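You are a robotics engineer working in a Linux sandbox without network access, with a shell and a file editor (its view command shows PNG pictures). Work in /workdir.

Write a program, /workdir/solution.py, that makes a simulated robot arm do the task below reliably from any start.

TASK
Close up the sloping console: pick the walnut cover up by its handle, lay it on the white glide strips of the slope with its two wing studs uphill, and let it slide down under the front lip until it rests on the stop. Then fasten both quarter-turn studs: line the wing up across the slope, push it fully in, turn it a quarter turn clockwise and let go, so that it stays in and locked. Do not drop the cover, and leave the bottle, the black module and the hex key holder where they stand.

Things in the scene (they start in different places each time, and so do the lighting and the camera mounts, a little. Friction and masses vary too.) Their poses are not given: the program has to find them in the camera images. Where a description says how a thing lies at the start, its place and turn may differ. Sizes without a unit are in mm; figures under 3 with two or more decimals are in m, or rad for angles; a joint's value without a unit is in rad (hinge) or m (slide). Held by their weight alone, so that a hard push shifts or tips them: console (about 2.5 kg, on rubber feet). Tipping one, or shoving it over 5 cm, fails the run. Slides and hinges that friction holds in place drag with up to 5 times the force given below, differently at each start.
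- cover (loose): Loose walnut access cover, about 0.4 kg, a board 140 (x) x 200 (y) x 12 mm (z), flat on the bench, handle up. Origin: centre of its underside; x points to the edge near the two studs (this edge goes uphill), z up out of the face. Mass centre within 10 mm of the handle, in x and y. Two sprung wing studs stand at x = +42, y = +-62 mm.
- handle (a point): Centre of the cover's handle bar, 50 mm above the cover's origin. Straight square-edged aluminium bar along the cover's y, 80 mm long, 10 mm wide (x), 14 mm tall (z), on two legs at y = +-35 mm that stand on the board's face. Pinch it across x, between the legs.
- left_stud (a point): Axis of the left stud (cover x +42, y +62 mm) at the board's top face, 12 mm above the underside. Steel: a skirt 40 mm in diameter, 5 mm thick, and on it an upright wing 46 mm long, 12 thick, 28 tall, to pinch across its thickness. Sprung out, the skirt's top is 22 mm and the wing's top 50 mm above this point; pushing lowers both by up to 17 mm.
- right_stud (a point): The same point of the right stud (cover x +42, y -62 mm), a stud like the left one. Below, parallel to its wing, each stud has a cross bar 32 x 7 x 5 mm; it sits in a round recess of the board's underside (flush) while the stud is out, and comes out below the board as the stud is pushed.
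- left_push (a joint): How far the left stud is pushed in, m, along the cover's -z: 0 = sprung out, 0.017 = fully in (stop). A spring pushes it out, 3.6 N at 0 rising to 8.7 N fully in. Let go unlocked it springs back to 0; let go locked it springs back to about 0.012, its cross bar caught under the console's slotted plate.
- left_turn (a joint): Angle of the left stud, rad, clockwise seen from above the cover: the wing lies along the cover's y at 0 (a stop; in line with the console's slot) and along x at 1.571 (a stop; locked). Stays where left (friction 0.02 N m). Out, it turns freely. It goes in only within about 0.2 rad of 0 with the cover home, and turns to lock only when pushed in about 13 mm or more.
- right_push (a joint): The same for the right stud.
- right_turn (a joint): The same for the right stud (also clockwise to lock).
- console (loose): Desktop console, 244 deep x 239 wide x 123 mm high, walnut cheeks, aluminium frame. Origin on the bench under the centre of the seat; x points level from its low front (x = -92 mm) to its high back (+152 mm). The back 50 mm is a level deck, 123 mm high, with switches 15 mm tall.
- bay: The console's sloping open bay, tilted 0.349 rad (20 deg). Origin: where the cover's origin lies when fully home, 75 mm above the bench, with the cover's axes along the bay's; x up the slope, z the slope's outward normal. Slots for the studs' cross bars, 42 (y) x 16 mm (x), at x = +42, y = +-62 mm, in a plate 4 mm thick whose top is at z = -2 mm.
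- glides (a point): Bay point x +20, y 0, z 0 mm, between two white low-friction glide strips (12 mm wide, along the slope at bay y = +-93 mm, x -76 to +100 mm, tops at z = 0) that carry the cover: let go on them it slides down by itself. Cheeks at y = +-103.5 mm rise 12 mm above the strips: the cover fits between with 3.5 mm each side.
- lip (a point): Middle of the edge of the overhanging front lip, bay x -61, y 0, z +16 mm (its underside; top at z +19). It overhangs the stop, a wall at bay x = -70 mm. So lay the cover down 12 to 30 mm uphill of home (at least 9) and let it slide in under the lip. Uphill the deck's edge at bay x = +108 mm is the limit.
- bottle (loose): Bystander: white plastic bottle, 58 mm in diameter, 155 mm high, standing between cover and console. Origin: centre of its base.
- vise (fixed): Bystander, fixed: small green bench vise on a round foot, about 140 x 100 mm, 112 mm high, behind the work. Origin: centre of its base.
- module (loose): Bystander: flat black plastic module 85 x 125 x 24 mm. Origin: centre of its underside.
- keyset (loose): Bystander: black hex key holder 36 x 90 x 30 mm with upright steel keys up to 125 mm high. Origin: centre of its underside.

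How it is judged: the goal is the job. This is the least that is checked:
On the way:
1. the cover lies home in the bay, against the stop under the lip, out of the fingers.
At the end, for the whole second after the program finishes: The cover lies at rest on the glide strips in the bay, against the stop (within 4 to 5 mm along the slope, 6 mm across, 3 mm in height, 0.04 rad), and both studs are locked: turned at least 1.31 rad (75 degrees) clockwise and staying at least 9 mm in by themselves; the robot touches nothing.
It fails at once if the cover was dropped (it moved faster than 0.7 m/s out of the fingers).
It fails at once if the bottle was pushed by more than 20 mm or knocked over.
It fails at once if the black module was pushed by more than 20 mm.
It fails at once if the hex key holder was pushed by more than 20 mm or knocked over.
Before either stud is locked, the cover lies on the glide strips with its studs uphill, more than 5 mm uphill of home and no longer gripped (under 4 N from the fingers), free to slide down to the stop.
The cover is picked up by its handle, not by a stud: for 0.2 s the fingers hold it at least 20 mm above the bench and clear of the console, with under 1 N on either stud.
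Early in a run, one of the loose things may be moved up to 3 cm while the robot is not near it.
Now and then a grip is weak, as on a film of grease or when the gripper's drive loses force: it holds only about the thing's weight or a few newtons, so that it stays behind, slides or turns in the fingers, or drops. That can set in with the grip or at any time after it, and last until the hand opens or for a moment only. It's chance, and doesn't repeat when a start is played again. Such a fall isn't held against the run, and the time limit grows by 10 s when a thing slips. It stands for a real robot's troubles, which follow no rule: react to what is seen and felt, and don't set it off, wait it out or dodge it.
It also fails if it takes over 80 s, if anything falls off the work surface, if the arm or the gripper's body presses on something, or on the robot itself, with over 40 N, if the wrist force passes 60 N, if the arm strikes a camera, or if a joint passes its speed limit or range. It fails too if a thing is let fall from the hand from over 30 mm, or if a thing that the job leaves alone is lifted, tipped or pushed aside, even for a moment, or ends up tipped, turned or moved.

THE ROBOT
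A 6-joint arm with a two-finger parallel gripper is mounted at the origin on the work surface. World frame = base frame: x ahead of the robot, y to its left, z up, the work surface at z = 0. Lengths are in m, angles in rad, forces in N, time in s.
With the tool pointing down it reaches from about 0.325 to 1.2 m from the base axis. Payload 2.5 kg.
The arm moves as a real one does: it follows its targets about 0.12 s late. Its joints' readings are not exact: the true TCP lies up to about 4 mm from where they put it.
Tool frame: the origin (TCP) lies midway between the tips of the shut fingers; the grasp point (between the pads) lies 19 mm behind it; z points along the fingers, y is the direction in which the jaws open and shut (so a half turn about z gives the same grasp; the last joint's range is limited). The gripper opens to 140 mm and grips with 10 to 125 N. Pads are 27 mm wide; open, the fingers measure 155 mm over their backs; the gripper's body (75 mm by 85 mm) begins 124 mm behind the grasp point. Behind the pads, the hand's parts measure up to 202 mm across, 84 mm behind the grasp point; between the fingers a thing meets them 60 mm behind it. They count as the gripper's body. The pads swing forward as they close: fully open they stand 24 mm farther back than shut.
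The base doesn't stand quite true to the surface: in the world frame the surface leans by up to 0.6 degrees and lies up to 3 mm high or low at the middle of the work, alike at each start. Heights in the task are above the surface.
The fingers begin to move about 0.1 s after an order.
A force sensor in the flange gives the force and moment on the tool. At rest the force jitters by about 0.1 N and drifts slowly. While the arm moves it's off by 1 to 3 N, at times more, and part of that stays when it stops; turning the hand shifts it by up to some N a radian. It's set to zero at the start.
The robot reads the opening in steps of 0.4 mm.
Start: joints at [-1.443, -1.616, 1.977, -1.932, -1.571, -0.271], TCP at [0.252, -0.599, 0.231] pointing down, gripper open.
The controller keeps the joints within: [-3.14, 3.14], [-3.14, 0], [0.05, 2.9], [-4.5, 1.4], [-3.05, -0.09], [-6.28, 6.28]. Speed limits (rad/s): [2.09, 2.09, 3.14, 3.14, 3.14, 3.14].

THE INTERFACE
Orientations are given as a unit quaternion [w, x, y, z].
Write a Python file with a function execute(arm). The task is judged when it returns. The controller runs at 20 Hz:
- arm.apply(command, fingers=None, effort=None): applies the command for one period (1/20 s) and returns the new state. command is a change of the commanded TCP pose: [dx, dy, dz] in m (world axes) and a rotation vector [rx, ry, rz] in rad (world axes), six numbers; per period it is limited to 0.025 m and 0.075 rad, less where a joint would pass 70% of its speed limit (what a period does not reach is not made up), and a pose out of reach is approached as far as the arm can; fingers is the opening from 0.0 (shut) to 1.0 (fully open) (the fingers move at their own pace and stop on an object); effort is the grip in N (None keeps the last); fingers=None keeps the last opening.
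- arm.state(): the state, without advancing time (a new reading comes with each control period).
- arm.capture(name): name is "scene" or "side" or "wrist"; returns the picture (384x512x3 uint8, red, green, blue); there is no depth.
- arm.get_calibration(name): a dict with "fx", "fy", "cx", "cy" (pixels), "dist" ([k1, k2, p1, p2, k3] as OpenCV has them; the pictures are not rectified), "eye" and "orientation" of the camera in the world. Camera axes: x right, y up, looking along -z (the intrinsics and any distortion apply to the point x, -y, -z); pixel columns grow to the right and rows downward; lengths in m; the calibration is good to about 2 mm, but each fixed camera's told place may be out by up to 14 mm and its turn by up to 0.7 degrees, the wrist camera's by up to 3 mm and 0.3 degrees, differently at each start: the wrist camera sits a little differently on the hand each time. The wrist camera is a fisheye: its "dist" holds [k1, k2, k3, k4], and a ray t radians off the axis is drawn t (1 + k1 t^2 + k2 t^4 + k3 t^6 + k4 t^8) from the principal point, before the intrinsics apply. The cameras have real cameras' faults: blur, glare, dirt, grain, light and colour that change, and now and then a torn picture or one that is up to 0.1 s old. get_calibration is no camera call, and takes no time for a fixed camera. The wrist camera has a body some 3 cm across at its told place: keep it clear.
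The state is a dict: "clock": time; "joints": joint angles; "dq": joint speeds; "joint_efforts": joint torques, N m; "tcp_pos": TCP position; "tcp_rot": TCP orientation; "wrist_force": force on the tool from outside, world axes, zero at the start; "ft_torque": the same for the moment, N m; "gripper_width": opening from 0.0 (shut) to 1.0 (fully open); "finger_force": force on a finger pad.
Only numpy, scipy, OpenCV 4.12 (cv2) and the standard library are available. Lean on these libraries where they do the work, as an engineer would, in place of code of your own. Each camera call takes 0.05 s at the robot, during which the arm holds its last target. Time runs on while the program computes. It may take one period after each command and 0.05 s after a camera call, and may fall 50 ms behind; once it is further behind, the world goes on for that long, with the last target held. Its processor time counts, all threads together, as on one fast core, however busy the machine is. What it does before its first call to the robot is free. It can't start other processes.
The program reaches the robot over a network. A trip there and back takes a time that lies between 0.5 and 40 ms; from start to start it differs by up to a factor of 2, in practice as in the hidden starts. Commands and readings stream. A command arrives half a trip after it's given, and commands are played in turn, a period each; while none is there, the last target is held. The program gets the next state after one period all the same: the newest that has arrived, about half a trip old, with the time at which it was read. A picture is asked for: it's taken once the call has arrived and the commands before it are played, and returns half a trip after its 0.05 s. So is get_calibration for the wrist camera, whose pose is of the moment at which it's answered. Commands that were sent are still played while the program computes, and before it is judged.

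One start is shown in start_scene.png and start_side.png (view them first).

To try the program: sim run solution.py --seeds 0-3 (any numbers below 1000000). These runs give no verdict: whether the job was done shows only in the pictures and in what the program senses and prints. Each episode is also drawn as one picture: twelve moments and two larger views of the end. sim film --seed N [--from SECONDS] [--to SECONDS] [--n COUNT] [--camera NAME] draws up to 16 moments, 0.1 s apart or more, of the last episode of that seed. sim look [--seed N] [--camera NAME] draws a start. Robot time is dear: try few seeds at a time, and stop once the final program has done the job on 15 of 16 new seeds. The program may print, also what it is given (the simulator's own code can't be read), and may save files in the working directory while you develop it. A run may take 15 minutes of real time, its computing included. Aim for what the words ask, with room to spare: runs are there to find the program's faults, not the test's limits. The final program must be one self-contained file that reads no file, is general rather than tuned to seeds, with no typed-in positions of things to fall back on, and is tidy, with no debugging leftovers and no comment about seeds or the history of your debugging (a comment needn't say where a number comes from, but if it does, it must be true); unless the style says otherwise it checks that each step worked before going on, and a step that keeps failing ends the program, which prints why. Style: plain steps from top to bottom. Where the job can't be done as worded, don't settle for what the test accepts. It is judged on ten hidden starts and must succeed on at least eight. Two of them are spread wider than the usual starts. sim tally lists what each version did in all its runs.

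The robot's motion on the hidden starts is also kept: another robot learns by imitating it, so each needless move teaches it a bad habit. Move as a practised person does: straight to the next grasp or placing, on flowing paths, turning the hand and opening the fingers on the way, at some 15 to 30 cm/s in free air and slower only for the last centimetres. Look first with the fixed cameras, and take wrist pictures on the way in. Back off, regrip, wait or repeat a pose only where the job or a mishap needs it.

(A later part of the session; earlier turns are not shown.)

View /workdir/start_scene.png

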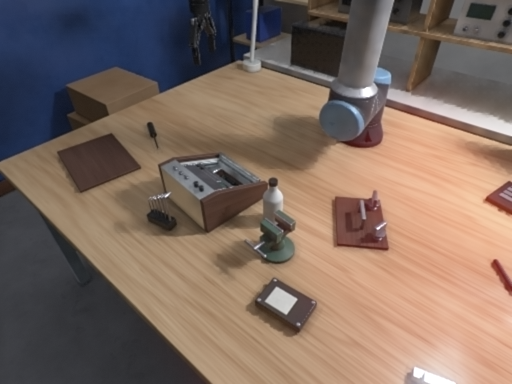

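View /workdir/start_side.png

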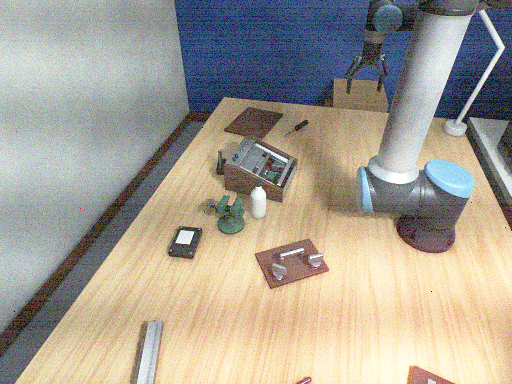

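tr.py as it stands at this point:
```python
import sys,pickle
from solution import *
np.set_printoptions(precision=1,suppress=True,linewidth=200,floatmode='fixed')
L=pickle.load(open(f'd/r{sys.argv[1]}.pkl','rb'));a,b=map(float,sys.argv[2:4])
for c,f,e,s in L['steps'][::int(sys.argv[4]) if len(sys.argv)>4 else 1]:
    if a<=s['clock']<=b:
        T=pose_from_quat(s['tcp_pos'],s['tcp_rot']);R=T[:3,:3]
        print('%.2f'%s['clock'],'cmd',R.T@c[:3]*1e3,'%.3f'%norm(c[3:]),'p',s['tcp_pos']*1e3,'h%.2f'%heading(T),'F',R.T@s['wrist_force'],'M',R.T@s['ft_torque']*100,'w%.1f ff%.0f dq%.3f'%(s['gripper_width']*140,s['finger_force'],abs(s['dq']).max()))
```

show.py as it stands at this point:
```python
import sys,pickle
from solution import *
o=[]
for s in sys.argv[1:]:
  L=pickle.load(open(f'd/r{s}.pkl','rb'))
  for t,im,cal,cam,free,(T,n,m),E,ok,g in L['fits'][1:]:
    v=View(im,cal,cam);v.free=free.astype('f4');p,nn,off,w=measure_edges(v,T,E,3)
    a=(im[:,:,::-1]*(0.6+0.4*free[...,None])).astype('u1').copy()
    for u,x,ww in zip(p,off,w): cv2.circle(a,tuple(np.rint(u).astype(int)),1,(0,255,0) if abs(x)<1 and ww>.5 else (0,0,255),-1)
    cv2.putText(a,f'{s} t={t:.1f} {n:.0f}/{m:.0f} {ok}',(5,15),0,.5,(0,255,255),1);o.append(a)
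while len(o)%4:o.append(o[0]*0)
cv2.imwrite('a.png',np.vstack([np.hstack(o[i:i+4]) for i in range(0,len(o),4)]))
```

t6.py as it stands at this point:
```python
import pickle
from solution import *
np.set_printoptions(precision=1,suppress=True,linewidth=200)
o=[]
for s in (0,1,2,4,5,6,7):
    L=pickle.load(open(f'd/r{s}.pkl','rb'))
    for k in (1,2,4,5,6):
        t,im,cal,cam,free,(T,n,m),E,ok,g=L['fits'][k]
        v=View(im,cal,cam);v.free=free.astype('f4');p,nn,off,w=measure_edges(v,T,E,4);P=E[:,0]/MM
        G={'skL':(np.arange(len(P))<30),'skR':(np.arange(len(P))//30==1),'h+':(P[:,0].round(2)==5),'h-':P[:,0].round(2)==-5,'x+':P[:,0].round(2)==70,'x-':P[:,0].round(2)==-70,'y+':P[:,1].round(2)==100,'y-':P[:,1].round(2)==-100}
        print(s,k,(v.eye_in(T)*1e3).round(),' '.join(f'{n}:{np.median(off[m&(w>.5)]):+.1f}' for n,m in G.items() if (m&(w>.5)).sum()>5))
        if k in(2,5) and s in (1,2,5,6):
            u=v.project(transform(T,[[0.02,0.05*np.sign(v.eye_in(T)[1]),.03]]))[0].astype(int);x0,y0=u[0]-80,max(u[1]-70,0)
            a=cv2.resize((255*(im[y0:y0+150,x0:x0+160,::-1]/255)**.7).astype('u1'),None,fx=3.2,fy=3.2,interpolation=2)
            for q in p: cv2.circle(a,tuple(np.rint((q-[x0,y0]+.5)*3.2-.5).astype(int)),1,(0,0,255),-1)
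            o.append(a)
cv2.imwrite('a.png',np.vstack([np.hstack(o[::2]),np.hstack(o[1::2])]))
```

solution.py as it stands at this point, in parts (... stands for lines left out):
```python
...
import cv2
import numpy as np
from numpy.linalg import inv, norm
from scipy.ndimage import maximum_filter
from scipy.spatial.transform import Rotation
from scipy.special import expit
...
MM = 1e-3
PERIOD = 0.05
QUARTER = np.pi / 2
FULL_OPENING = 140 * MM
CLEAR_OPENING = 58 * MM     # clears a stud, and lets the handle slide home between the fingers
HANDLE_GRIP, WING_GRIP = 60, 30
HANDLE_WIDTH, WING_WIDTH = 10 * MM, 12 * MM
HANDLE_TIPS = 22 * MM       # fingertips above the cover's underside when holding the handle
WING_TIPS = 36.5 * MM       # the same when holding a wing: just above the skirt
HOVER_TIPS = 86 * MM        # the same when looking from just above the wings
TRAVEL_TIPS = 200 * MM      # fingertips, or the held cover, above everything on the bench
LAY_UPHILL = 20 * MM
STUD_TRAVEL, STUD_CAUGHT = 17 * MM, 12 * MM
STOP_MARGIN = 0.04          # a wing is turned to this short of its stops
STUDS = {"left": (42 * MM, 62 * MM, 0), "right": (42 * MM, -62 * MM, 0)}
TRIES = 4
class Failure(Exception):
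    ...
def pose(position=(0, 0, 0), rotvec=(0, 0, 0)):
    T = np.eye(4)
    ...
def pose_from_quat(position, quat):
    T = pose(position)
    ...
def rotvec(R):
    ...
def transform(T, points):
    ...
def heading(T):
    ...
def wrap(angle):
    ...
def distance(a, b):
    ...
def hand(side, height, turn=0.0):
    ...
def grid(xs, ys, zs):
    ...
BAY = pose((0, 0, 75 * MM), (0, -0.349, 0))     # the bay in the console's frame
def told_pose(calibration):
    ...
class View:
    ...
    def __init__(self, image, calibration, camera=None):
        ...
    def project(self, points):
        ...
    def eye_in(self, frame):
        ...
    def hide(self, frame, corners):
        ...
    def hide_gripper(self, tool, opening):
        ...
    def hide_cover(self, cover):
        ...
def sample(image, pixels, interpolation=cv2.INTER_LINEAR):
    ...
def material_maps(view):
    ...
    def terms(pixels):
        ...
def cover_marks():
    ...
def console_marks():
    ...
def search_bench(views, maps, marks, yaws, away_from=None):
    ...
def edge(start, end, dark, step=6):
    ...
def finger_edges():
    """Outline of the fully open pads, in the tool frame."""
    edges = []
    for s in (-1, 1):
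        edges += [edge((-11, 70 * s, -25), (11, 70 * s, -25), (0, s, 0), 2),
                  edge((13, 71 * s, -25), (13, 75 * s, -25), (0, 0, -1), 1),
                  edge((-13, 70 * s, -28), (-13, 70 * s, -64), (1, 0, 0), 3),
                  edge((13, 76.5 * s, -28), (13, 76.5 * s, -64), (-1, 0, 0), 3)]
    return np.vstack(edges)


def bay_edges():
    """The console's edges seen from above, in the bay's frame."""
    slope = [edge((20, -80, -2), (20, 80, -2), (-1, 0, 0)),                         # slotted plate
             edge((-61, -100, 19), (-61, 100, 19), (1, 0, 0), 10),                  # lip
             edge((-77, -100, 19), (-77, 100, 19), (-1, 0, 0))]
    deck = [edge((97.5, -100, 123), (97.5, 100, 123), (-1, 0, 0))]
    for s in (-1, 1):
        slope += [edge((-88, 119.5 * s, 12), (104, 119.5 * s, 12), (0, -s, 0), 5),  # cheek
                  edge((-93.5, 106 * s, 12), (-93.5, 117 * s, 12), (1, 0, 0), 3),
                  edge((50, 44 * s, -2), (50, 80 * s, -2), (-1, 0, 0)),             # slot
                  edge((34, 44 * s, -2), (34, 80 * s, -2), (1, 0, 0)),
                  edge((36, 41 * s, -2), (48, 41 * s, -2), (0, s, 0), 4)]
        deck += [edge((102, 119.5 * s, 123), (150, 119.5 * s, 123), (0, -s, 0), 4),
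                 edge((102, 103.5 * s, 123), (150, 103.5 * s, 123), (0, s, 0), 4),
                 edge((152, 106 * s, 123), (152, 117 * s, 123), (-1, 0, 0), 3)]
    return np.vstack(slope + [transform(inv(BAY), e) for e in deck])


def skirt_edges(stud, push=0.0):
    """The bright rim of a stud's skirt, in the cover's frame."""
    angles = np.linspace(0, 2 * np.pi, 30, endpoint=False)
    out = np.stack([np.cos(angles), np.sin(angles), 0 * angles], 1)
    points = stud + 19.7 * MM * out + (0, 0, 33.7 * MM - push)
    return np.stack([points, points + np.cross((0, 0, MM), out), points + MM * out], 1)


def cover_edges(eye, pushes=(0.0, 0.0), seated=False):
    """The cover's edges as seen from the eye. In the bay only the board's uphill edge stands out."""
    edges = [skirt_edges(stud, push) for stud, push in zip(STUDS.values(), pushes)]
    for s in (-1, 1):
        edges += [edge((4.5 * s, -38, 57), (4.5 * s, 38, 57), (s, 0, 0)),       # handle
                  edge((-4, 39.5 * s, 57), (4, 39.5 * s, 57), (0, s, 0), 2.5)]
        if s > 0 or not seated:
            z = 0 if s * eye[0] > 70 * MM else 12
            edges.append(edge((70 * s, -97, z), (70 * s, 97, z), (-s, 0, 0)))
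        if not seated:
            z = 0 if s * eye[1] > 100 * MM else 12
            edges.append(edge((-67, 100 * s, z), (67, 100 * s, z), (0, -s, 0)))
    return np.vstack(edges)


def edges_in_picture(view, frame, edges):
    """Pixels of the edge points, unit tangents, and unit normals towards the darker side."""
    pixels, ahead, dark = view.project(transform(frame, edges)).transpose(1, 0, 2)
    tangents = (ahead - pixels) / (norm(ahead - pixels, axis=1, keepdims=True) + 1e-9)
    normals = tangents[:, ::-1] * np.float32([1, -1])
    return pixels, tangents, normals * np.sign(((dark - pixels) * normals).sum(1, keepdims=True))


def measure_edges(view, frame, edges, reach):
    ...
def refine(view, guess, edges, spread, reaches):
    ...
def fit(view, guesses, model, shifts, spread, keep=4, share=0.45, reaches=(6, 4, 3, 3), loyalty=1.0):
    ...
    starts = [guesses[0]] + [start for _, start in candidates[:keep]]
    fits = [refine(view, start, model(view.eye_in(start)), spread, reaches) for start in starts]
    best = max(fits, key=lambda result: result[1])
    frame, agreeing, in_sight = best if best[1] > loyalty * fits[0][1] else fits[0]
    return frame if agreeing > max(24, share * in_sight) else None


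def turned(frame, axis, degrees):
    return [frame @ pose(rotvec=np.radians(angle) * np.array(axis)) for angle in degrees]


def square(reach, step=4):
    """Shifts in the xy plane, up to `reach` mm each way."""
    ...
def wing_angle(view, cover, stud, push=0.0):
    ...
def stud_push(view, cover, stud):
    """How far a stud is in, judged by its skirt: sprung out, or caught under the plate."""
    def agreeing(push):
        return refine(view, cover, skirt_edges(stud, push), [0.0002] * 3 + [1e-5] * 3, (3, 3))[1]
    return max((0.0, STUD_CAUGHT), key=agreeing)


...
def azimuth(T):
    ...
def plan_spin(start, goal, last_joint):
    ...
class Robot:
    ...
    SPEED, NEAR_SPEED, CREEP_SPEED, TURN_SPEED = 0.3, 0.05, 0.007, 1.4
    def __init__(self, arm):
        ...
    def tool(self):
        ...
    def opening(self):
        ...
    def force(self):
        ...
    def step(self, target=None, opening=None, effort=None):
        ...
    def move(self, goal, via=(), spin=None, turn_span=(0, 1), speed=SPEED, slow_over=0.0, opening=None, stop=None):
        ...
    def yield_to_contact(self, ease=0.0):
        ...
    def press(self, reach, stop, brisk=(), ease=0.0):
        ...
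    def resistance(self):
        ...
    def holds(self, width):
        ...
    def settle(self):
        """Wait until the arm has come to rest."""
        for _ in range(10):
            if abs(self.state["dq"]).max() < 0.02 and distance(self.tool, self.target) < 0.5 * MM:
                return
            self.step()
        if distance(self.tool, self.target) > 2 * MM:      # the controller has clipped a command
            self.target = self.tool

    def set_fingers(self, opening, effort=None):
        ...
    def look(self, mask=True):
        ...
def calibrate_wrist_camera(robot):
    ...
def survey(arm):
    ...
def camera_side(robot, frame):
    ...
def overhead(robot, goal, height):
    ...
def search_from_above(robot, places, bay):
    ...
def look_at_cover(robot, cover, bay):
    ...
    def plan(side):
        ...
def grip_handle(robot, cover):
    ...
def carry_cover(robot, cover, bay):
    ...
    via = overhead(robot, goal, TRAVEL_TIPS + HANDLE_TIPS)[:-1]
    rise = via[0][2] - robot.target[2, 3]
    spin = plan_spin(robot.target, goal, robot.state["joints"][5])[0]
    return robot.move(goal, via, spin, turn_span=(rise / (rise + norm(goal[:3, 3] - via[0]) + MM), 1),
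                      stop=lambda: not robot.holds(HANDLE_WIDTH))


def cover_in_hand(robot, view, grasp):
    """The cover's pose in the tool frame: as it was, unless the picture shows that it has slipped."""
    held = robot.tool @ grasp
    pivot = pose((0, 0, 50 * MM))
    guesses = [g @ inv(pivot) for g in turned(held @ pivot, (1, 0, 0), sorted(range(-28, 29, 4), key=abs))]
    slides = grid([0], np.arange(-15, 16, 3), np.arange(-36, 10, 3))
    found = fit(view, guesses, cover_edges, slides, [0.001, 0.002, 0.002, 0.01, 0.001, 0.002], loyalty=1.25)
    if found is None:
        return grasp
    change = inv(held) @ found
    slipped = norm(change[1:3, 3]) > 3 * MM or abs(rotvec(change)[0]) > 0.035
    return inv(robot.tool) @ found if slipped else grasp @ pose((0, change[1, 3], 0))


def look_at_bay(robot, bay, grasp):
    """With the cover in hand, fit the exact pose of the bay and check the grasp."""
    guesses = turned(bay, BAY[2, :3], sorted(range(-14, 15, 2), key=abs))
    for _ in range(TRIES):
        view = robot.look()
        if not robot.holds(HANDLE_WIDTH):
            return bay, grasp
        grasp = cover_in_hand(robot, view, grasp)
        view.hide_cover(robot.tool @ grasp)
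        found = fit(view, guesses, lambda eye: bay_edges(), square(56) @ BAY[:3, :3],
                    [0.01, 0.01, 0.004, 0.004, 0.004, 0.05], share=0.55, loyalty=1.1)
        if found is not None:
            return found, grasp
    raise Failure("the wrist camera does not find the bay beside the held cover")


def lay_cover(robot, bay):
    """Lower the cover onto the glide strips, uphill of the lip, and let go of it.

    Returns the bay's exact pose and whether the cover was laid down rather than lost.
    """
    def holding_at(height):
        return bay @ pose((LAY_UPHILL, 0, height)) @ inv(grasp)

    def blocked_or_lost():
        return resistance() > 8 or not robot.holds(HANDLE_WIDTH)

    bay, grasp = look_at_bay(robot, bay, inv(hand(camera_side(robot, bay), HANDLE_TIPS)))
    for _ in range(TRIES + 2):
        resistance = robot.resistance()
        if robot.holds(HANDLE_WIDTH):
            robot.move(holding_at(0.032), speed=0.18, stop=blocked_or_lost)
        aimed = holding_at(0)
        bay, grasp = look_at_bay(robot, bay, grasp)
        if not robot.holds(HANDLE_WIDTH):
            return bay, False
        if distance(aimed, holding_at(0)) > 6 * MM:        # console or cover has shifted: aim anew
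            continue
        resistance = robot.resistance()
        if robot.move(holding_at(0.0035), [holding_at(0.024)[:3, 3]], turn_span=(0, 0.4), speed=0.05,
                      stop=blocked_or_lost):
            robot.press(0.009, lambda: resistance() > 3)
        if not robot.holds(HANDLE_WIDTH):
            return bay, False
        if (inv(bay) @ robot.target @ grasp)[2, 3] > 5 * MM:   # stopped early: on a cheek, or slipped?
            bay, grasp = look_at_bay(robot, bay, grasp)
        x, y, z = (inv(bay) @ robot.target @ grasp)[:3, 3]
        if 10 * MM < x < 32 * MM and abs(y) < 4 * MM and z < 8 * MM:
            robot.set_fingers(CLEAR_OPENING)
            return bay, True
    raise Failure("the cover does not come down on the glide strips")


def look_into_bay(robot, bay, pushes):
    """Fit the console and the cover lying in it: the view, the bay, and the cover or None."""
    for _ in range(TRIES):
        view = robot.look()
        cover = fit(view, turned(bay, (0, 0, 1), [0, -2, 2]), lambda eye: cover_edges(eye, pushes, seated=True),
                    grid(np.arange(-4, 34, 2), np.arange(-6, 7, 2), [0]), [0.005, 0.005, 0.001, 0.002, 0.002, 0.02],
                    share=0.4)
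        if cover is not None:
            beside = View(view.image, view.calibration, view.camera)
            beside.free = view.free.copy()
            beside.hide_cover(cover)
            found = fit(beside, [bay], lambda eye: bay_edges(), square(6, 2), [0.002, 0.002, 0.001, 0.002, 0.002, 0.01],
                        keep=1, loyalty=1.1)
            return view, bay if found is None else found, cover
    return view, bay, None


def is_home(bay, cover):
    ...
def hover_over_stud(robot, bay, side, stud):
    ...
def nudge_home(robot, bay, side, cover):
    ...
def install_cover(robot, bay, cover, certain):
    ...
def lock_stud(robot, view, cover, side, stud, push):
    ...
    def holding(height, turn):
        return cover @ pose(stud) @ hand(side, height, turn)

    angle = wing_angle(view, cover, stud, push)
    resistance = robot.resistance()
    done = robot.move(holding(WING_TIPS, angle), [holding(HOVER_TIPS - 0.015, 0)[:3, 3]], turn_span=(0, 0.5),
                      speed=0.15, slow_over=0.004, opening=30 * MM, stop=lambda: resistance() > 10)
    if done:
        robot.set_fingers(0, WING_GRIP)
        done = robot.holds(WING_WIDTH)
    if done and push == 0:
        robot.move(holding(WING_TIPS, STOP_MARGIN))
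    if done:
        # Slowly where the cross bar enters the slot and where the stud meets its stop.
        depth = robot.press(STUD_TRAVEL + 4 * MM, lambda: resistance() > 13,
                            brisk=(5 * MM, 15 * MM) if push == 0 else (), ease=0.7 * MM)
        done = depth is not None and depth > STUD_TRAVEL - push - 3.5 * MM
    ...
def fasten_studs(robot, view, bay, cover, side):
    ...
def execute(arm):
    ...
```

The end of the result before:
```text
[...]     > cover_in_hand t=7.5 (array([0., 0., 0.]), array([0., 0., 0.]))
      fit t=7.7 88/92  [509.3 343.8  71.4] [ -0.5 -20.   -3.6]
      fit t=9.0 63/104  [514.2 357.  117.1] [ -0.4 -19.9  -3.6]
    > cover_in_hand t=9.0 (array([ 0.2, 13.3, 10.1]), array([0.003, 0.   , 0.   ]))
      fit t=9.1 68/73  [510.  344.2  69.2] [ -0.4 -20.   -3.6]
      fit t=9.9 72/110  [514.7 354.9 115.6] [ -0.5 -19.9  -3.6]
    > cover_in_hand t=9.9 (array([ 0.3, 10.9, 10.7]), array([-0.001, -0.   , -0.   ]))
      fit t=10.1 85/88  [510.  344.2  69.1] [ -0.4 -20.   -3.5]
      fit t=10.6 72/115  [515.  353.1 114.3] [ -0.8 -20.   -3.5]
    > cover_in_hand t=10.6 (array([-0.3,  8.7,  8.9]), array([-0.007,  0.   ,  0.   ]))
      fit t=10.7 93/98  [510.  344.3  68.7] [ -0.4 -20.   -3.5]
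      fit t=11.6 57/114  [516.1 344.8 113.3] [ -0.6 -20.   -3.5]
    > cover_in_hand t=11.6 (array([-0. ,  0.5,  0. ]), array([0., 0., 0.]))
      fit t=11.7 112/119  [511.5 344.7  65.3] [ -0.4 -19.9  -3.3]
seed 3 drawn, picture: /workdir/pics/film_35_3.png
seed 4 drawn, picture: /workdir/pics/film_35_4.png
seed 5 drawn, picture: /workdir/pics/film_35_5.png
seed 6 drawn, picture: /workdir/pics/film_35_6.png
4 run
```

```bash
cd /workdir; cat > show.py <<'E'
import sys,pickle
from solution import *
o=[]
for arg in sys.argv[1:]:
  s,_,ks=arg.partition(':')
  L=pickle.load(open(f'd/r{s}.pkl','rb'))
  for k in (map(int,ks.split(',')) if ks else range(1,len(L['fits']))):
    t,im,cal,cam,free,(T,n,m),E,ok,g=L['fits'][k]
    v=View(im,cal,cam);v.free=free.astype('f4');p,nn,off,w=measure_edges(v,T,E,3)
    a=(255*(im[:,:,::-1]/255)**.7*(0.7+0.3*free[...,None])).astype('u1').copy()
    for u,x,ww in zip(p,off,w):
        if v.free[int(np.clip(u[1],0,383)),int(np.clip(u[0],0,511))]: cv2.circle(a,tuple(np.rint(u).astype(int)),1,(0,255,0) if abs(x)<1 and ww>.5 else (0,0,255),-1)
    cv2.putText(a,f'{s}:{k} t={t:.1f} {n:.0f}/{m:.0f} {ok}',(5,15),0,.5,(0,255,255),1);o.append(a)
while len(o)%4:o.append(o[0]*0)
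cv2.imwrite('a.png',np.vstack([np.hstack(o[i:i+4]) for i in range(0,len(o),4)]))
E
python3 show.py 4:2,4,6,12 3:5,6,11,12 6:2,5,6,12; python3 tr.py 4 9.6 10.2; python3 tr.py 4 10.9 11.9;python3 tr.py 3 13.1 14
```

View /workdir/a.png

```text
9.60 cmd [0.0 0.0 0.0] 0.000 p [462.2 234.8 127.8] h-1.77 F [-1.5  2.7  5.1] M [-149.0    3.0   -0.1] w8.2 ff59 dq0.003
9.65 cmd [0.0 0.0 0.0] 0.000 p [462.2 234.8 127.8] h-1.77 F [-1.4  2.6  4.8] M [-149.2    2.4    0.2] w8.2 ff59 dq0.002
9.70 cmd [0.0 0.0 0.0] 0.000 p [462.2 234.8 127.8] h-1.77 F [-1.6  2.6  4.8] M [-149.4    2.3   -0.0] w8.2 ff59 dq0.001
9.75 cmd [0.0 0.0 0.0] 0.000 p [462.2 234.8 127.8] h-1.77 F [-1.7  2.5  4.8] M [-149.3    2.3   -0.4] w8.2 ff59 dq0.002
9.80 cmd [0.0 0.0 0.0] 0.000 p [462.2 234.8 127.8] h-1.77 F [-1.5  2.7  4.9] M [-149.5    2.9    0.7] w8.2 ff59 dq0.002
10.02 cmd [-0.1  0.2  0.9] 0.003 p [462.2 234.9 127.8] h-1.77 F [-1.1  2.5  5.1] M [-149.2    4.7    0.5] w8.2 ff59 dq0.004
10.07 cmd [-0.3  0.6  2.2] 0.009 p [462.2 234.9 127.6] h-1.78 F [-0.6  2.7  4.7] M [-147.1    9.6    0.1] w8.2 ff59 dq0.044
10.12 cmd [-0.3  0.6  2.2] 0.009 p [462.4 235.0 126.7] h-1.78 F [-1.0  2.7  4.6] M [-145.9    6.5   -0.0] w8.2 ff59 dq0.117
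10.17 cmd [-0.1  0.2  0.9] 0.003 p [462.6 235.1 125.2] h-1.78 F [-1.5  2.4  4.7] M [-147.0   -3.1   -0.1] w8.2 ff59 dq0.152
10.96 cmd [0.0 0.0 0.3] 0.000 p [463.0 235.6 121.5] h-1.78 F [-1.4  3.0  4.6] M [-149.8   -5.6   -0.5] w8.2 ff59 dq0.002
11.01 cmd [0.0 0.0 1.2] 0.000 p [463.0 235.6 121.4] h-1.78 F [-1.5  3.2  4.4] M [-150.1   -6.0   -0.8] w8.2 ff59 dq0.014
11.06 cmd [0.0 0.0 2.1] 0.000 p [463.2 235.5 121.0] h-1.78 F [-1.9  3.0  4.2] M [-149.9   -6.1    0.0] w8.2 ff59 dq0.040
11.11 cmd [0.0 0.0 2.4] 0.000 p [463.5 235.5 120.1] h-1.78 F [-1.4  3.0  4.5] M [-149.9   -6.7   -0.6] w8.2 ff59 dq0.080
11.16 cmd [0.0 0.0 2.4] 0.000 p [464.1 235.4 118.6] h-1.78 F [-1.6  2.7  4.2] M [-147.6   -8.3   -0.2] w8.2 ff59 dq0.109
11.21 cmd [ 0.0 -0.0  2.4] 0.000 p [464.7 235.2 116.6] h-1.78 F [-1.5  3.0  4.7] M [-149.8   -6.5    0.3] w8.2 ff59 dq0.124
11.26 cmd [ 0.0 -0.0  2.4] 0.000 p [465.5 235.0 114.5] h-1.78 F [-2.0  2.9  4.6] M [-149.5   -8.1   -0.1] w8.2 ff59 dq0.132
11.31 cmd [-0.0 -0.0  2.4] 0.000 p [466.2 234.8 112.3] h-1.78 F [-1.6  2.9  5.3] M [-149.7   -7.1   -0.7] w8.2 ff59 dq0.136
11.36 cmd [-0.0 -0.0  2.4] 0.000 p [467.0 234.5 110.0] h-1.78 F [-1.5  3.3  4.9] M [-149.4   -7.3   -0.4] w8.2 ff59 dq0.137
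11.41 cmd [-0.0 -0.0  2.4] 0.000 p [467.7 234.3 107.8] h-1.78 F [-2.1  3.3  5.3] M [-148.7   -7.9   -0.2] w8.2 ff59 dq0.142
11.46 cmd [-0.0 -0.0  2.4] 0.000 p [468.5 234.1 105.6] h-1.78 F [-1.9  2.5  5.1] M [-149.1   -7.2   -0.2] w8.2 ff59 dq0.141
11.51 cmd [-0.0 -0.0  2.4] 0.000 p [469.3 234.0 103.3] h-1.78 F [-2.3  2.4  5.7] M [-148.7   -7.5    0.1] w8.2 ff59 dq0.143
11.56 cmd [-0.0 -0.0  2.1] 0.000 p [470.1 233.8 101.1] h-1.78 F [-1.7  3.2  5.2] M [-147.9   -7.3   -0.7] w8.2 ff59 dq0.139
11.61 cmd [-0.0 -0.0  1.2] 0.000 p [470.8 233.6  98.9] h-1.78 F [-1.7  2.9  5.3] M [-147.7   -8.8    0.3] w8.2 ff59 dq0.131
11.66 cmd [-0.0 -0.0  0.3] 0.000 p [471.4 233.4  97.0] h-1.78 F [-3.0  4.5  1.7] M [-201.5  -42.9   -0.0] w8.2 ff59 dq0.104
11.71 cmd [0.0 0.0 0.3] 0.000 p [472.6 233.5  96.7] h-1.78 F [  2.3   9.6 -41.9] M [-371.1  117.6   -6.9] w8.2 ff64 dq0.081
11.76 cmd [-0.0 -0.0 -1.9] 0.000 p [473.7 233.7  97.0] h-1.78 F [  3.1  11.4 -50.6] M [-415.8  148.1   -7.8] w8.2 ff65 dq0.038
11.81 cmd [0.0 0.0 0.0] 0.000 p [473.9 233.8  97.3] h-1.78 F [ -0.5   4.7 -26.8] M [-209.4   24.8   -6.1] w8.2 ff63 dq0.028
11.86 cmd [0.0 0.0 0.0] 0.000 p [473.5 233.8  97.3] h-1.78 F [-2.6  0.7 -8.1] M [-64.2 -54.0  -1.8] w8.2 ff60 dq0.029
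13.32 cmd [-0.3  0.1  1.0] 0.000 p [ 512.3 -207.2  107.6] h1.61 F [-1.0 -3.2 -0.3] M [112.0 -37.2  -4.1] w8.2 ff60 dq0.003
13.38 cmd [-0.8  0.1  2.7] 0.001 p [ 512.4 -207.1  107.4] h1.61 F [ 1.3 -3.5 -4.4] M [142.5  37.5  -2.3] w8.2 ff60 dq0.035
13.43 cmd [-0.8  0.1  2.7] 0.001 p [ 512.9 -207.6  106.5] h1.61 F [  8.1  -9.9 -33.2] M [304.6 213.8   0.6] w8.2 ff64 dq0.091
13.47 cmd [-0.0  0.0 -5.2] 0.000 p [ 514.5 -209.1  106.4] h1.61 F [ 15.6 -11.1 -79.8] M [402.3 488.6   3.6] w8.2 ff69 dq0.127
```

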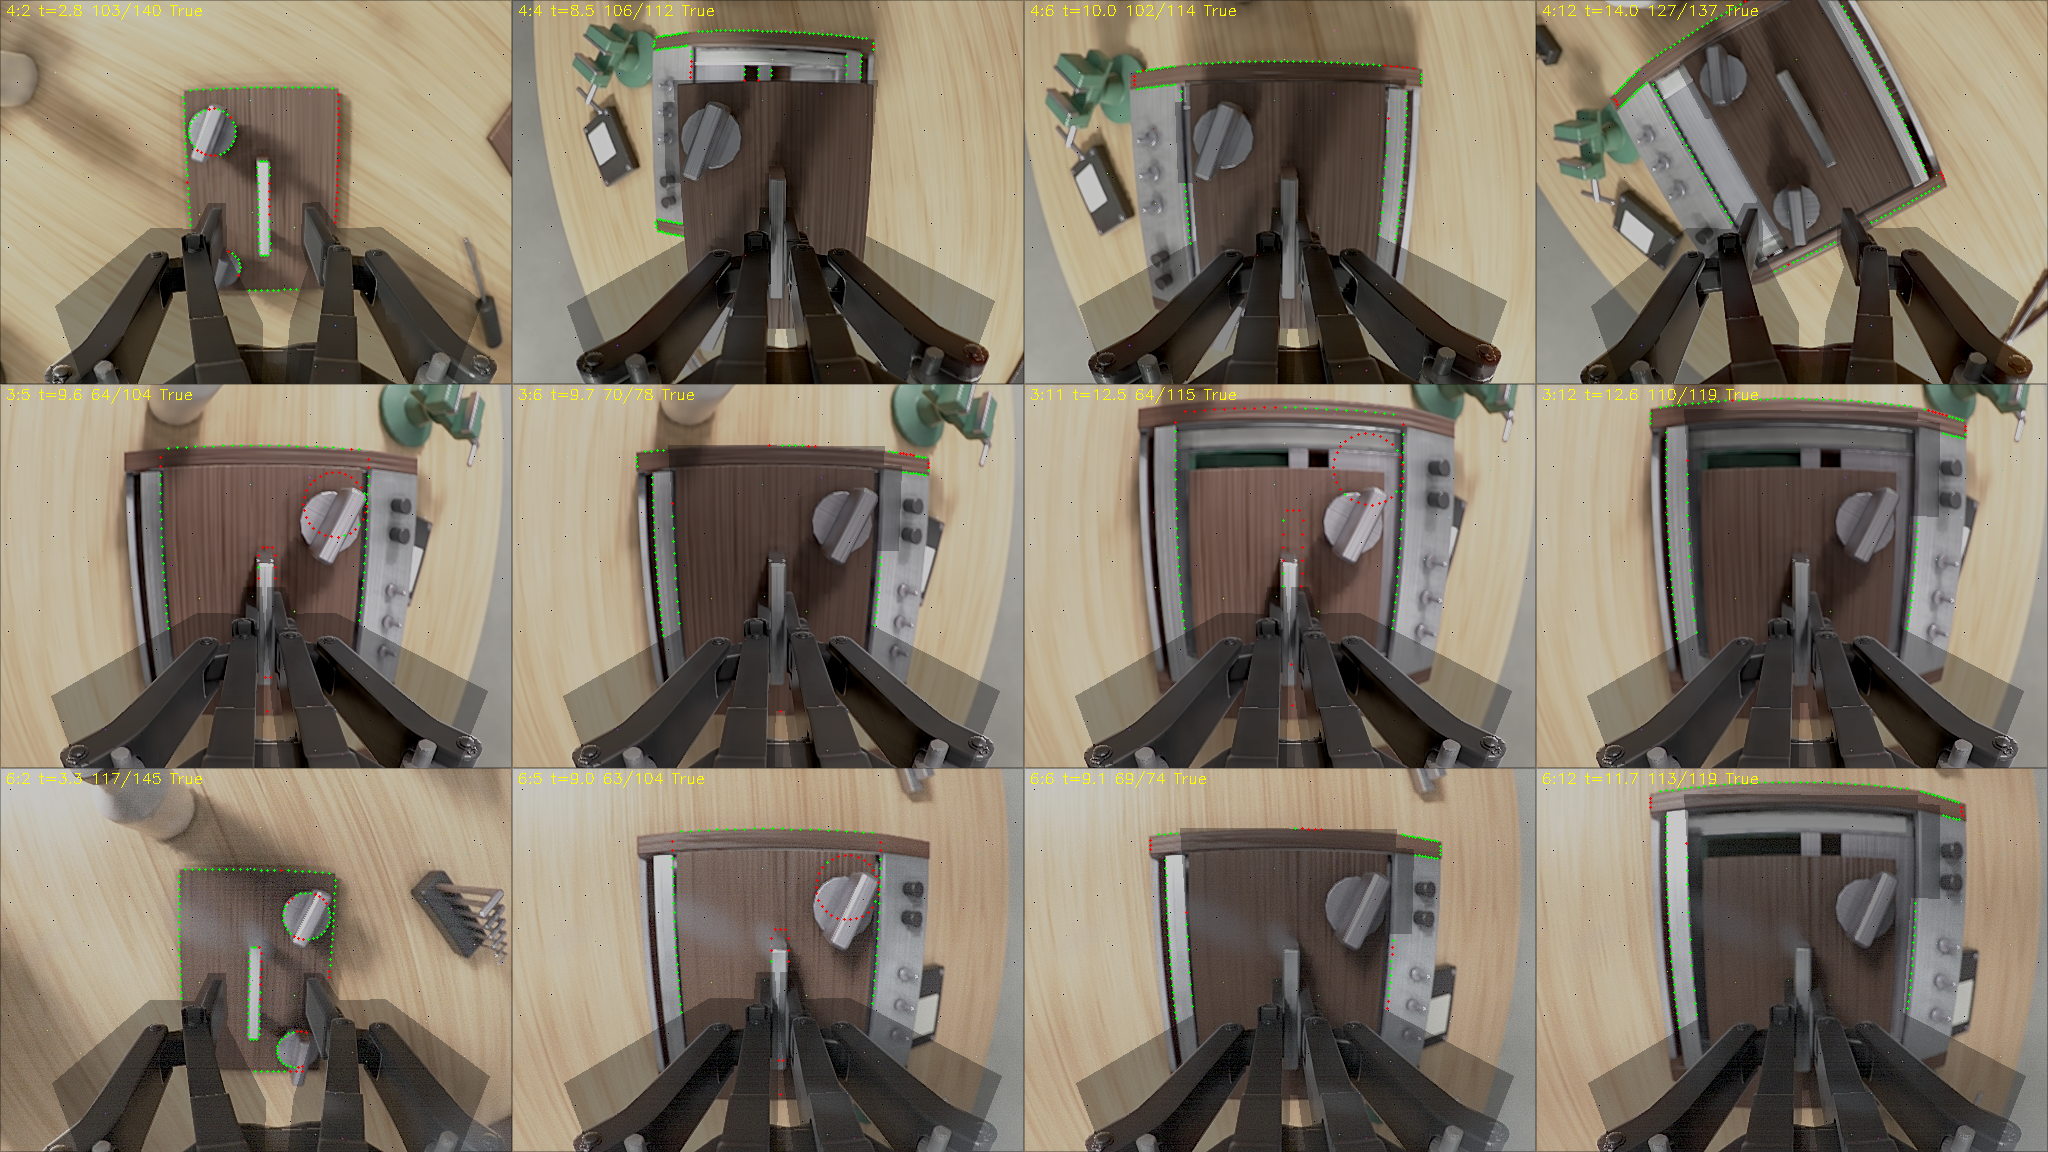

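```bash
cd /workdir; cat > t7.py <<'E'
import pickle
from solution import *
np.set_printoptions(precision=1,suppress=True,linewidth=220)
def model(lip,deckf,end,inner):
    slope = [edge((20, -80, -2), (20, 80, -2), (-1, 0, 0)),
             edge((-61, -100, 19), (-61, 100, 19), (1, 0, 0), lip*1.5),
             edge((-77, -100, 19), (-77, 100, 19), (-1, 0, 0),lip)]
    deck = [edge((97.5, -100, 123), (97.5, 100, 123), (-1, 0, 0),deckf)]
    for s in (-1, 1):
        slope += [edge((-88, 119.5 * s, 12), (104, 119.5 * s, 12), (0, -s, 0), 5),
                  edge((-93.5, 106 * s, 12), (-93.5, 117 * s, 12), (1, 0, 0), end),
                  edge((50, 44 * s, -2), (50, 80 * s, -2), (-1, 0, 0)),
                  edge((34, 44 * s, -2), (34, 80 * s, -2), (1, 0, 0)),
                  edge((36, 41 * s, -2), (48, 41 * s, -2), (0, s, 0), 4)]
        deck += [edge((102, 119.5 * s, 123), (150, 119.5 * s, 123), (0, -s, 0), 4),
                 edge((102, 103.5 * s, 123), (150, 103.5 * s, 123), (0, s, 0), 4),
                 edge((152, 106 * s, 123), (152, 117 * s, 123), (-1, 0, 0), end)]
    return np.vstack(slope + [transform(inv(BAY), e) for e in deck])
N=len(bay_edges())
for s in range(8):
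    L=pickle.load(open(f'd/r{s}.pkl','rb'));F=[f for f in L['fits'] if len(f[6])==N];T0=F[0][5][0]
    for f in F[:2]+F[-2:]*(len(F)>3):
        t,im,cal,cam,free,(T,n,m),E,ok,g=f
        v=View(im,cal,cam);v.free=free.astype('f4');out=f'{s} t={t:.1f}'
        for prm in [(6,6,3,0),(20,20,1.2,0),(200,200,1,0)]:
            E=model(*prm)
            R=[refine(v,T0@pose((0,0,dz)),E,[0.01, 0.01, 0.004, 0.004, 0.004, 0.05],(6,4,3,3)) for dz in (-.005,0,.005)]
            T=max(R,key=lambda r:r[1])[0];out+=f' | {T[:3,3]*1e3} r{np.degrees(rotvec(inv(T0)@T)[0]):.1f} {max(r[1] for r in R)/R[0][2]:.2f}'
        E=model(6,6,1,0);P=E[:,0]/MM;p,nn,off,w=measure_edges(v,T,E,4)
        G={'lipf':P[:,0].round()==-61,'lipb':P[:,0].round()==-77,'deck':abs(P[:,0]-108)<.1}
        print(out,' '.join(f'{n}:{np.median(off[m&(w>.5)]):+.1f}' for n,m in G.items() if (m&(w>.5)).sum()>2))
E
python3 t7.py
```

```text
0 t=6.8 | [530.  185.2  70.9] r-0.0 0.88 | [529.9 185.2  71.2] r-0.1 0.92 | [530.  185.2  71. ] r-0.1 0.94 lipb:-0.3 deck:+2.2
1 t=8.9 | [ 559.3 -250.    74.9] r0.0 0.98 | [ 559.  -249.9   75.3] r-0.1 0.98 | [ 559.  -249.9   75.1] r-0.1 0.98 lipf:+0.8 lipb:-0.5 deck:+0.2
2 t=7.3 | [461.9 259.5  70.6] r-0.0 0.97 | [461.7 259.6  71. ] r-0.1 0.99 | [461.7 259.7  71.1] r-0.2 1.00 lipf:+0.9 lipb:-0.3 deck:+1.9
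3 t=8.3 | [ 502.2 -175.8   73.9] r-0.1 0.95 | [ 501.4 -176.1   74.6] r0.0 0.95 | [ 501.3 -176.1   74.5] r0.0 0.97 lipf:+1.1 lipb:-0.9 deck:+1.1
3 t=9.7 | [ 502.6 -175.7   73. ] r0.0 0.93 | [ 502.5 -175.9   74.3] r0.1 0.88 | [ 501.8 -176.1   74.8] r-0.0 0.97 lipf:+1.0 lipb:-0.9 deck:+0.7
3 t=12.6 | [ 502.4 -175.6   73. ] r0.1 0.93 | [ 502.3 -175.9   73.8] r0.2 0.92 | [ 501.7 -176.1   74.4] r0.0 0.84 lipf:+1.0 lipb:-0.9 deck:+0.5
3 t=13.3 | [ 502.2 -175.5   73. ] r0.1 0.95 | [ 502.  -175.8   73.9] r0.1 0.94 | [ 501.4 -175.9   74.3] r0.0 0.86 lipf:+1.1 lipb:-1.2 deck:+0.4
4 t=8.5 | [462.5 235.5  70.9] r-0.0 0.95 | [462.2 235.5  70.7] r-0.1 0.96 | [461.6 235.8  71.1] r-0.1 0.90 lipf:+1.2 lipb:-0.8 deck:+1.3
4 t=10.0 | [462.7 234.9  64.7] r-0.1 0.87 | [462.7 236.   71.9] r-0.1 0.88 | [462.1 236.1  71.9] r-0.1 0.87 lipf:+1.3 lipb:-1.0 deck:+3.7
4 t=47.7 | [464.2 235.8  66. ] r0.0 0.83 | [462.8 235.7  72.9] r-0.1 0.79 | [462.6 235.8  73.3] r0.0 0.84 lipb:-1.2 deck:+3.3
4 t=51.0 | [462.7 235.9  67.1] r-0.0 0.90 | [462.6 235.6  73.1] r-0.0 0.92 | [462.5 235.6  73.2] r0.0 0.95 lipb:-0.6 deck:+3.1
5 t=10.1 | [ 525.6 -320.1   75.4] r-0.0 0.80 | [ 524.9 -320.1   75.4] r-0.1 0.85 | [ 524.9 -320.    74.9] r-0.1 0.87 lipf:+1.6 lipb:-0.6 deck:+0.6
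5 t=11.5 | [ 526.8 -319.2   68.3] r-0.0 0.84 | [ 526.4 -320.    73.8] r0.0 0.85 | [ 526.6 -320.    73.9] r0.0 0.89 lipf:+0.5 lipb:+0.1 deck:+0.4
5 t=21.6 | [ 525.5 -320.1   74.3] r-0.1 0.93 | [ 525.8 -320.3   75. ] r-0.1 0.84 | [ 525.9 -320.3   75.1] r-0.0 0.86 lipb:-0.3 deck:+1.2
5 t=27.1 | [ 524.8 -319.7   74.6] r0.0 0.96 | [ 524.8 -319.8   75. ] r-0.0 0.91 | [ 524.4 -320.    75.3] r-0.1 0.93 lipb:-0.8 deck:-0.0
6 t=7.7 | [509.3 343.8  71.4] r-0.0 0.96 | [509.1 343.7  71.5] r0.0 0.99 | [509.1 343.7  71.6] r0.0 1.00 lipb:-0.3 deck:+2.0
6 t=9.1 | [510.2 344.8  64.4] r0.0 0.92 | [509.4 343.8  71.1] r0.1 0.96 | [509.1 343.9  71.1] r0.1 0.97 lipf:+0.9 lipb:-1.0 deck:+2.5
6 t=10.7 | [510.  344.3  68.8] r0.1 0.96 | [509.8 343.8  70.7] r0.1 0.93 | [509.6 343.9  70.7] r0.1 0.98 lipf:+0.4 lipb:-0.5 deck:+1.4
6 t=11.7 | [511.5 344.8  65.3] r0.0 0.95 | [511.1 343.1  71. ] r0.1 0.96 | [510.6 343.2  70.8] r0.1 0.99 lipf:+1.0 lipb:-1.1 deck:+1.1
7 t=8.1 | [ 583.3 -176.8   74.3] r0.0 0.84 | [ 583.3 -176.8   74.3] r0.1 0.84 | [ 583.1 -176.8   74.4] r0.2 0.84 lipf:+0.5 lipb:-0.3 deck:+0.5
```

```bash
cd /workdir; cat > ed.py <<'E'
s=open('solution.py').read()
def rep(a,b):
    global s
    assert s.count(a)==1,a
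    s=s.replace(a,b)
def between(a,b,new):
    global s
    i=s.index(a);j=s.index(b,i) if b else len(s)
    s=s[:i]+new+s[j:]
def save(): open('solution.py','w').write(s)
E
python3 - <<'E'
from ed import *
between('             edge((-61, -100, 19)','    for s in (-1, 1):\n        slope','''             edge((-60.2, -100, 19), (-60.2, 100, 19), (1, 0, 0), 20),              # lip
             edge((-76.4, -100, 19), (-76.4, 100, 19), (-1, 0, 0), 12)]
    deck = []
''')
rep('(-93.5, 117 * s, 12), (1, 0, 0), 3)','(-93.5, 117 * s, 12), (1, 0, 0), 1.1)')
rep('(-1, 0, 0), 3)]\n    return np.vstack(slope','(-1, 0, 0), 1.1)]\n    return np.vstack(slope')
between('def cover_edges(','def edges_in_picture(','''def fitting_edges(pushes=(0.0, 0.0)):
    """The cover's skirts and the top of its handle."""
    edges = [skirt_edges(stud, push) for stud, push in zip(STUDS.values(), pushes)]
    for s in (-1, 1):
        edges += [edge((4.5 * s, -38, 57), (4.5 * s, 38, 57), (s, 0, 0)),
                  edge((-4, 39.5 * s, 57), (4, 39.5 * s, 57), (0, s, 0), 2)]
    return np.vstack(edges)


def cover_edges(eye, pushes=(0.0, 0.0), seated=False):
    """The cover's edges as seen from the eye. In the bay only the board's uphill edge stands out."""
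    edges = [fitting_edges(pushes)]
    for s in (-1, 1):
        if s > 0 or not seated:
            z = 0 if s * eye[0] > 70 * MM else 12
            edges.append(edge((70 * s, -97, z), (70 * s, 97, z), (-s, 0, 0)))
        if not seated:
            z = 0 if s * eye[1] > 100 * MM else 12
            edges.append(edge((-67, 100 * s, z), (67, 100 * s, z), (0, -s, 0)))
    return np.vstack(edges)


''')
rep('''def turned(''','''def agreement(view, frame, edges):
    """How many of the edge points are found where this pose puts them."""
    return refine(view, frame, edges, [0.0002] * 3 + [1e-5] * 3, (3, 3))[1]


def turned(''')
between('    def agreeing(push):','\n\n# ------','''    return max((0.0, STUD_CAUGHT), key=lambda push: agreement(view, cover, skirt_edges(stud, push)))
''')
between('def cover_in_hand(','def lay_cover(','''def cover_in_hand(robot, view, grasp):
    """The cover's pose in the tool frame: as it was, unless the picture shows that it has slipped.

    The board's outline is easily confused with the console's edges, so skirt and handle decide.
    """
    held, fittings = robot.tool @ grasp, fitting_edges()
    pivot = pose((0, 0, 50 * MM))
    guesses = [g @ inv(pivot) for g in turned(held @ pivot, (1, 0, 0), sorted(range(-28, 29, 4), key=abs))]
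    slides = grid([0], np.arange(-15, 16, 3), np.arange(-36, 10, 3))
    found = fit(view, guesses, lambda eye: np.vstack([cover_edges(eye), fittings, fittings]), slides,
                [0.001, 0.002, 0.002, 0.01, 0.001, 0.002], share=0.4)
    if found is not None and agreement(view, found, fittings) > 1.5 * agreement(view, held, fittings) + 2:
        return inv(robot.tool) @ found
    return grasp


def look_at_bay(robot, bay, grasp, spread):
    """With the cover in hand, fit the exact pose of the bay and check the grasp."""
    guesses = turned(bay, BAY[2, :3], sorted(range(-14, 15, 2), key=abs))
    for _ in range(TRIES):
        view = robot.look()
        if not robot.holds(HANDLE_WIDTH):
            return bay, grasp
        grasp = cover_in_hand(robot, view, grasp)
        view.hide_cover(robot.tool @ grasp)
        found = fit(view, guesses, lambda eye: bay_edges(), square(56) @ BAY[:3, :3], spread, share=0.55, loyalty=1.1)
        if found is not None:
            return found, grasp
    raise Failure("the wrist camera does not find the bay beside the held cover")


''')
between('    bay, grasp = look_at_bay(robot, bay, inv(hand','def look_into_bay(','''    bay, grasp = look_at_bay(robot, bay, inv(hand(camera_side(robot, bay), HANDLE_TIPS)), ROUGHLY_KNOWN)
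    for _ in range(TRIES + 2):
        resistance = robot.resistance()
        if robot.holds(HANDLE_WIDTH):
            robot.move(holding_at(0.032), speed=0.18, stop=blocked_or_lost)
        aimed = holding_at(0)
        bay, grasp = look_at_bay(robot, bay, grasp, HEIGHT_KNOWN)
        if not robot.holds(HANDLE_WIDTH):
            return bay, False
        if distance(aimed, holding_at(0)) > 6 * MM:        # console or cover has shifted: aim anew
            continue
        resistance = robot.resistance()
        if robot.move(holding_at(0.005), [holding_at(0.024)[:3, 3]], turn_span=(0, 0.4), speed=0.06,
                      stop=blocked_or_lost):
            robot.press(0.012, lambda: resistance() > 3)
        if not robot.holds(HANDLE_WIDTH):
            return bay, False
        if (inv(bay) @ robot.target @ grasp)[2, 3] > 4 * MM:   # stopped early: on a cheek, or slipped?
            bay, grasp = look_at_bay(robot, bay, grasp, HEIGHT_KNOWN)
        x, y, z = (inv(bay) @ robot.target @ grasp)[:3, 3]
        if 10 * MM < x < 32 * MM and abs(y) < 4 * MM and z < 8 * MM:
            robot.set_fingers(CLEAR_OPENING)
            # Touch and sight each give the height of the strips to a millimetre or two.
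            return bay @ pose((0, 0, np.clip(z / 2, -1.5 * MM, 1.5 * MM))), True
    raise Failure("the cover does not come down on the glide strips")


''')
between('            beside = View(','    return view, bay, None','''            view.hide_cover(cover)
            found = fit(view, [bay], lambda eye: bay_edges(), square(6, 2), HEIGHT_KNOWN, keep=1, loyalty=1.1)
            return View(view.image, view.calibration, view.camera), bay if found is None else found, cover
''')
rep('''TRIES = 4
''','''TRIES = 4

# How far a fit may stray from its guess: along x, y, z (m) and about them (rad).
ROUGHLY_KNOWN = (0.01, 0.01, 0.004, 0.003, 0.003, 0.05)
HEIGHT_KNOWN = (0.005, 0.005, 0.0001, 0.0005, 0.0005, 0.02)
''')
rep('''np.arange(-6, 7, 2), [0]), [0.005, 0.005, 0.001, 0.002, 0.002, 0.02],
                    share=0.4)''','''np.arange(-6, 7, 2), [0]), HEIGHT_KNOWN, share=0.4)''')
rep('brisk=(5 * MM, 15 * MM)','brisk=(4.5 * MM, 14 * MM)')
rep('depth > STUD_TRAVEL - push - 3.5 * MM','depth > (STUD_TRAVEL - push) / 2')
rep('distance(self.tool, self.target) < 0.5 * MM','distance(self.tool, self.target) < 1.5 * MM')
save()
E
cat > t8.py <<'E'
import pickle
from solution import *
import solution
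np.set_printoptions(precision=1,suppress=True,linewidth=220)
class R: pass
for s in range(8):
    L=pickle.load(open(f'd/r{s}.pkl','rb'));F=[f for f in L['fits'] if len(f[8])==15 and len(f[6])>150]
    nominal=None
    for f in F:
        t,im,cal,cam,free,(T,n,m),E,ok,g=f
        v=View(im,cal,cam);v.free=free.astype('f4')
        if nominal is None: nominal=inv(cam)@g[0]
        r=R();r.tool=cam
        o=cover_in_hand(r,v,nominal);d=inv(nominal)@o
        # wrong prior: pretend it was elsewhere
        res=[]
        for D in (pose((0,0,.008)),pose((0,0,.05))@pose(rotvec=(.2,0,0))@pose((0,0,-.05)),pose((0,0,.05))@pose(rotvec=(-.1,0,0))@pose((0,0,-.035))):
            e=inv(nominal)@cover_in_hand(r,v,nominal@D);res.append(np.r_[e[1:3,3]*1e3,np.degrees(rotvec(e)[0])])
        print(s,round(t,1),round(agreement(v,cam@nominal,fitting_edges())),d[:3,3]*1e3,*res)
E
python3 t8.py
```

```text
0 6.6 21 [0. 0. 0.] [-0.3  0.2 -0.9] [-0.5  0.4 -1.2] [-0.7  0.9 -1.7]
1 8.8 28 [-0.  0.  0.] [-0.4  0.  -0.8] [-0.4 -0.  -1. ] [-0.6 -0.5 -1.3]
2 7.2 33 [ 0. -0.  0.] [-0.   0.7 -0.4] [-0.1  0.1 -0.6] [-0.2 -0.2 -0.8]
3 8.2 24 [0. 0. 0.] [ 0.1 -2.5 -0.3] [-0.1 -0.8 -0.8] [-0.5  0.1 -1.4]
3 8.3 0 [0. 0. 0.] [ 0.  8. -0.] [ 9.9  1.  11.5] [-3.5 15.2 -5.7]
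3 9.6 21 [0. 0. 0.] [-2.5 17.4 -6.7] [ 1.7  7.4 -0.9] [-2.1 13.5 -5.5]
3 9.7 0 [0. 0. 0.] [ 0.  8. -0.] [ 9.9  1.  11.5] [-3.5 15.2 -5.7]
3 10.5 22 [0. 0. 0.] [-1.2  0.6 -2.6] [-0.7 -2.8 -1.1] [-1.5  2.2 -4.8]
3 10.7 0 [0. 0. 0.] [ 0.  8. -0.] [ 9.9  1.  11.5] [-3.5 15.2 -5.7]
3 11.6 21 [0. 0. 0.] [-1.5  0.3 -2.9] [-1.7  1.4 -3.7] [-2.1  3.5 -5. ]
3 11.7 0 [0. 0. 0.] [ 0.  8. -0.] [ 9.9  1.  11.5] [-3.5 15.2 -5.7]
3 12.5 20 [0. 0. 0.] [-3.  -0.3 -4.2] [-3.1  0.  -4.5] [-3.3  0.5 -5.1]
3 12.6 0 [0. 0. 0.] [ 0.  8. -0.] [ 9.9  1.  11.5] [-3.5 15.2 -5.7]
3 13.1 20 [0. 0. 0.] [-3.  -0.1 -4.3] [-3.1  0.4 -4.5] [-4.   0.1 -5.5]
3 13.3 0 [0. 0. 0.] [ 0.  8. -0.] [ 9.9  1.  11.5] [-3.5 15.2 -5.7]
4 8.4 30 [ 0.  0. -0.] [-0.1  0.4 -0.3] [-0.1  0.4 -0.3] [-0.4 -0.5 -1. ]
4 8.5 0 [ 0.  0. -0.] [0. 8. 0.] [ 9.9  1.  11.5] [-3.5 15.2 -5.7]
4 9.9 28 [ 0.  0. -0.] [-0.2  1.5 -0.3] [-0.4  1.3 -0.6] [-0.9  1.6 -1.2]
4 10.0 0 [ 0.  0. -0.] [0. 8. 0.] [ 9.9  1.  11.5] [-3.5 15.2 -5.7]
4 10.7 28 [ 0.  0. -0.] [-0.2  2.4  0. ] [-0.3  1.8 -0.3] [ 4.6 11.9  9.7]
4 10.9 0 [ 0.  0. -0.] [0. 8. 0.] [ 9.9  1.  11.5] [-3.5 15.2 -5.7]
4 12.3 28 [ 0.  0. -0.] [-0.2  2.3  0.1] [-0.4  2.  -0.3] [-1.3  1.1 -1.5]
4 12.5 0 [ 0.  0. -0.] [-20.   17.9 -24. ] [ 9.9  1.  11.5] [-21.1  16.5 -25.7]
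5 10.0 29 [ 0. -0. -0.] [-0.8 -2.7  0.2] [-0.9 -1.3 -0.1] [-0.2 -4.5  1.4]
5 10.1 0 [ 0. -0. -0.] [-0.  8. -0.] [ 9.9  1.  11.5] [-3.5 15.2 -5.7]
5 11.4 29 [ 0. -0. -0.] [-2.4  4.8 -4. ] [-4.6  7.8 -8.1] [-2.8  6.1 -5.4]
5 11.5 0 [ 0. -0. -0.] [-0.  8. -0.] [ 9.9  1.  11.5] [-3.5 15.2 -5.7]
6 7.5 29 [0. 0. 0.] [-0.2  3.1 -0.6] [6.9 4.9 7.3] [ -6.   12.  -13.3]
6 7.7 0 [0. 0. 0.] [ 0.  8. -0.] [ 9.9  1.  11.5] [-3.5 15.2 -5.7]
6 9.0 30 [0. 0. 0.] [2.  6.2 0.5] [1.9 6.8 0.1] [-2.1 15.  -5.2]
6 9.1 0 [0. 0. 0.] [ 0.  8. -0.] [ 9.9  1.  11.5] [-3.5 15.2 -5.7]
6 9.9 28 [0. 0. 0.] [-0.1  0.9 -0.5] [-0.  -0.3 -0.4] [-0.2  0.3 -1. ]
6 10.1 0 [0. 0. 0.] [ 0.  8. -0.] [ 9.9  1.  11.5] [-3.5 15.2 -5.7]
6 10.6 30 [0. 0. 0.] [-0.   2.2 -0.6] [ 11.  -31.9  14.7] [-3.   3.7 -5.6]
6 10.7 0 [0. 0. 0.] [ 0.  8. -0.] [ 9.9  1.  11.5] [-3.5 15.2 -5.7]
6 11.6 17 [0. 0. 0.] [-3.9 -0.5 -4.5] [-5.6  2.  -8.5] [-4.2  0.2 -5.1]
6 11.7 0 [0. 0. 0.] [ 0.  8. -0.] [ 9.9  1.  11.5] [-3.5 15.2 -5.7]
7 8.0 12 [-0.   0.2 -1.3] [ 0.2 -0.6 -1. ] [ 0.1 -1.1 -1. ] [-0.2 -0.9 -1.5]
```

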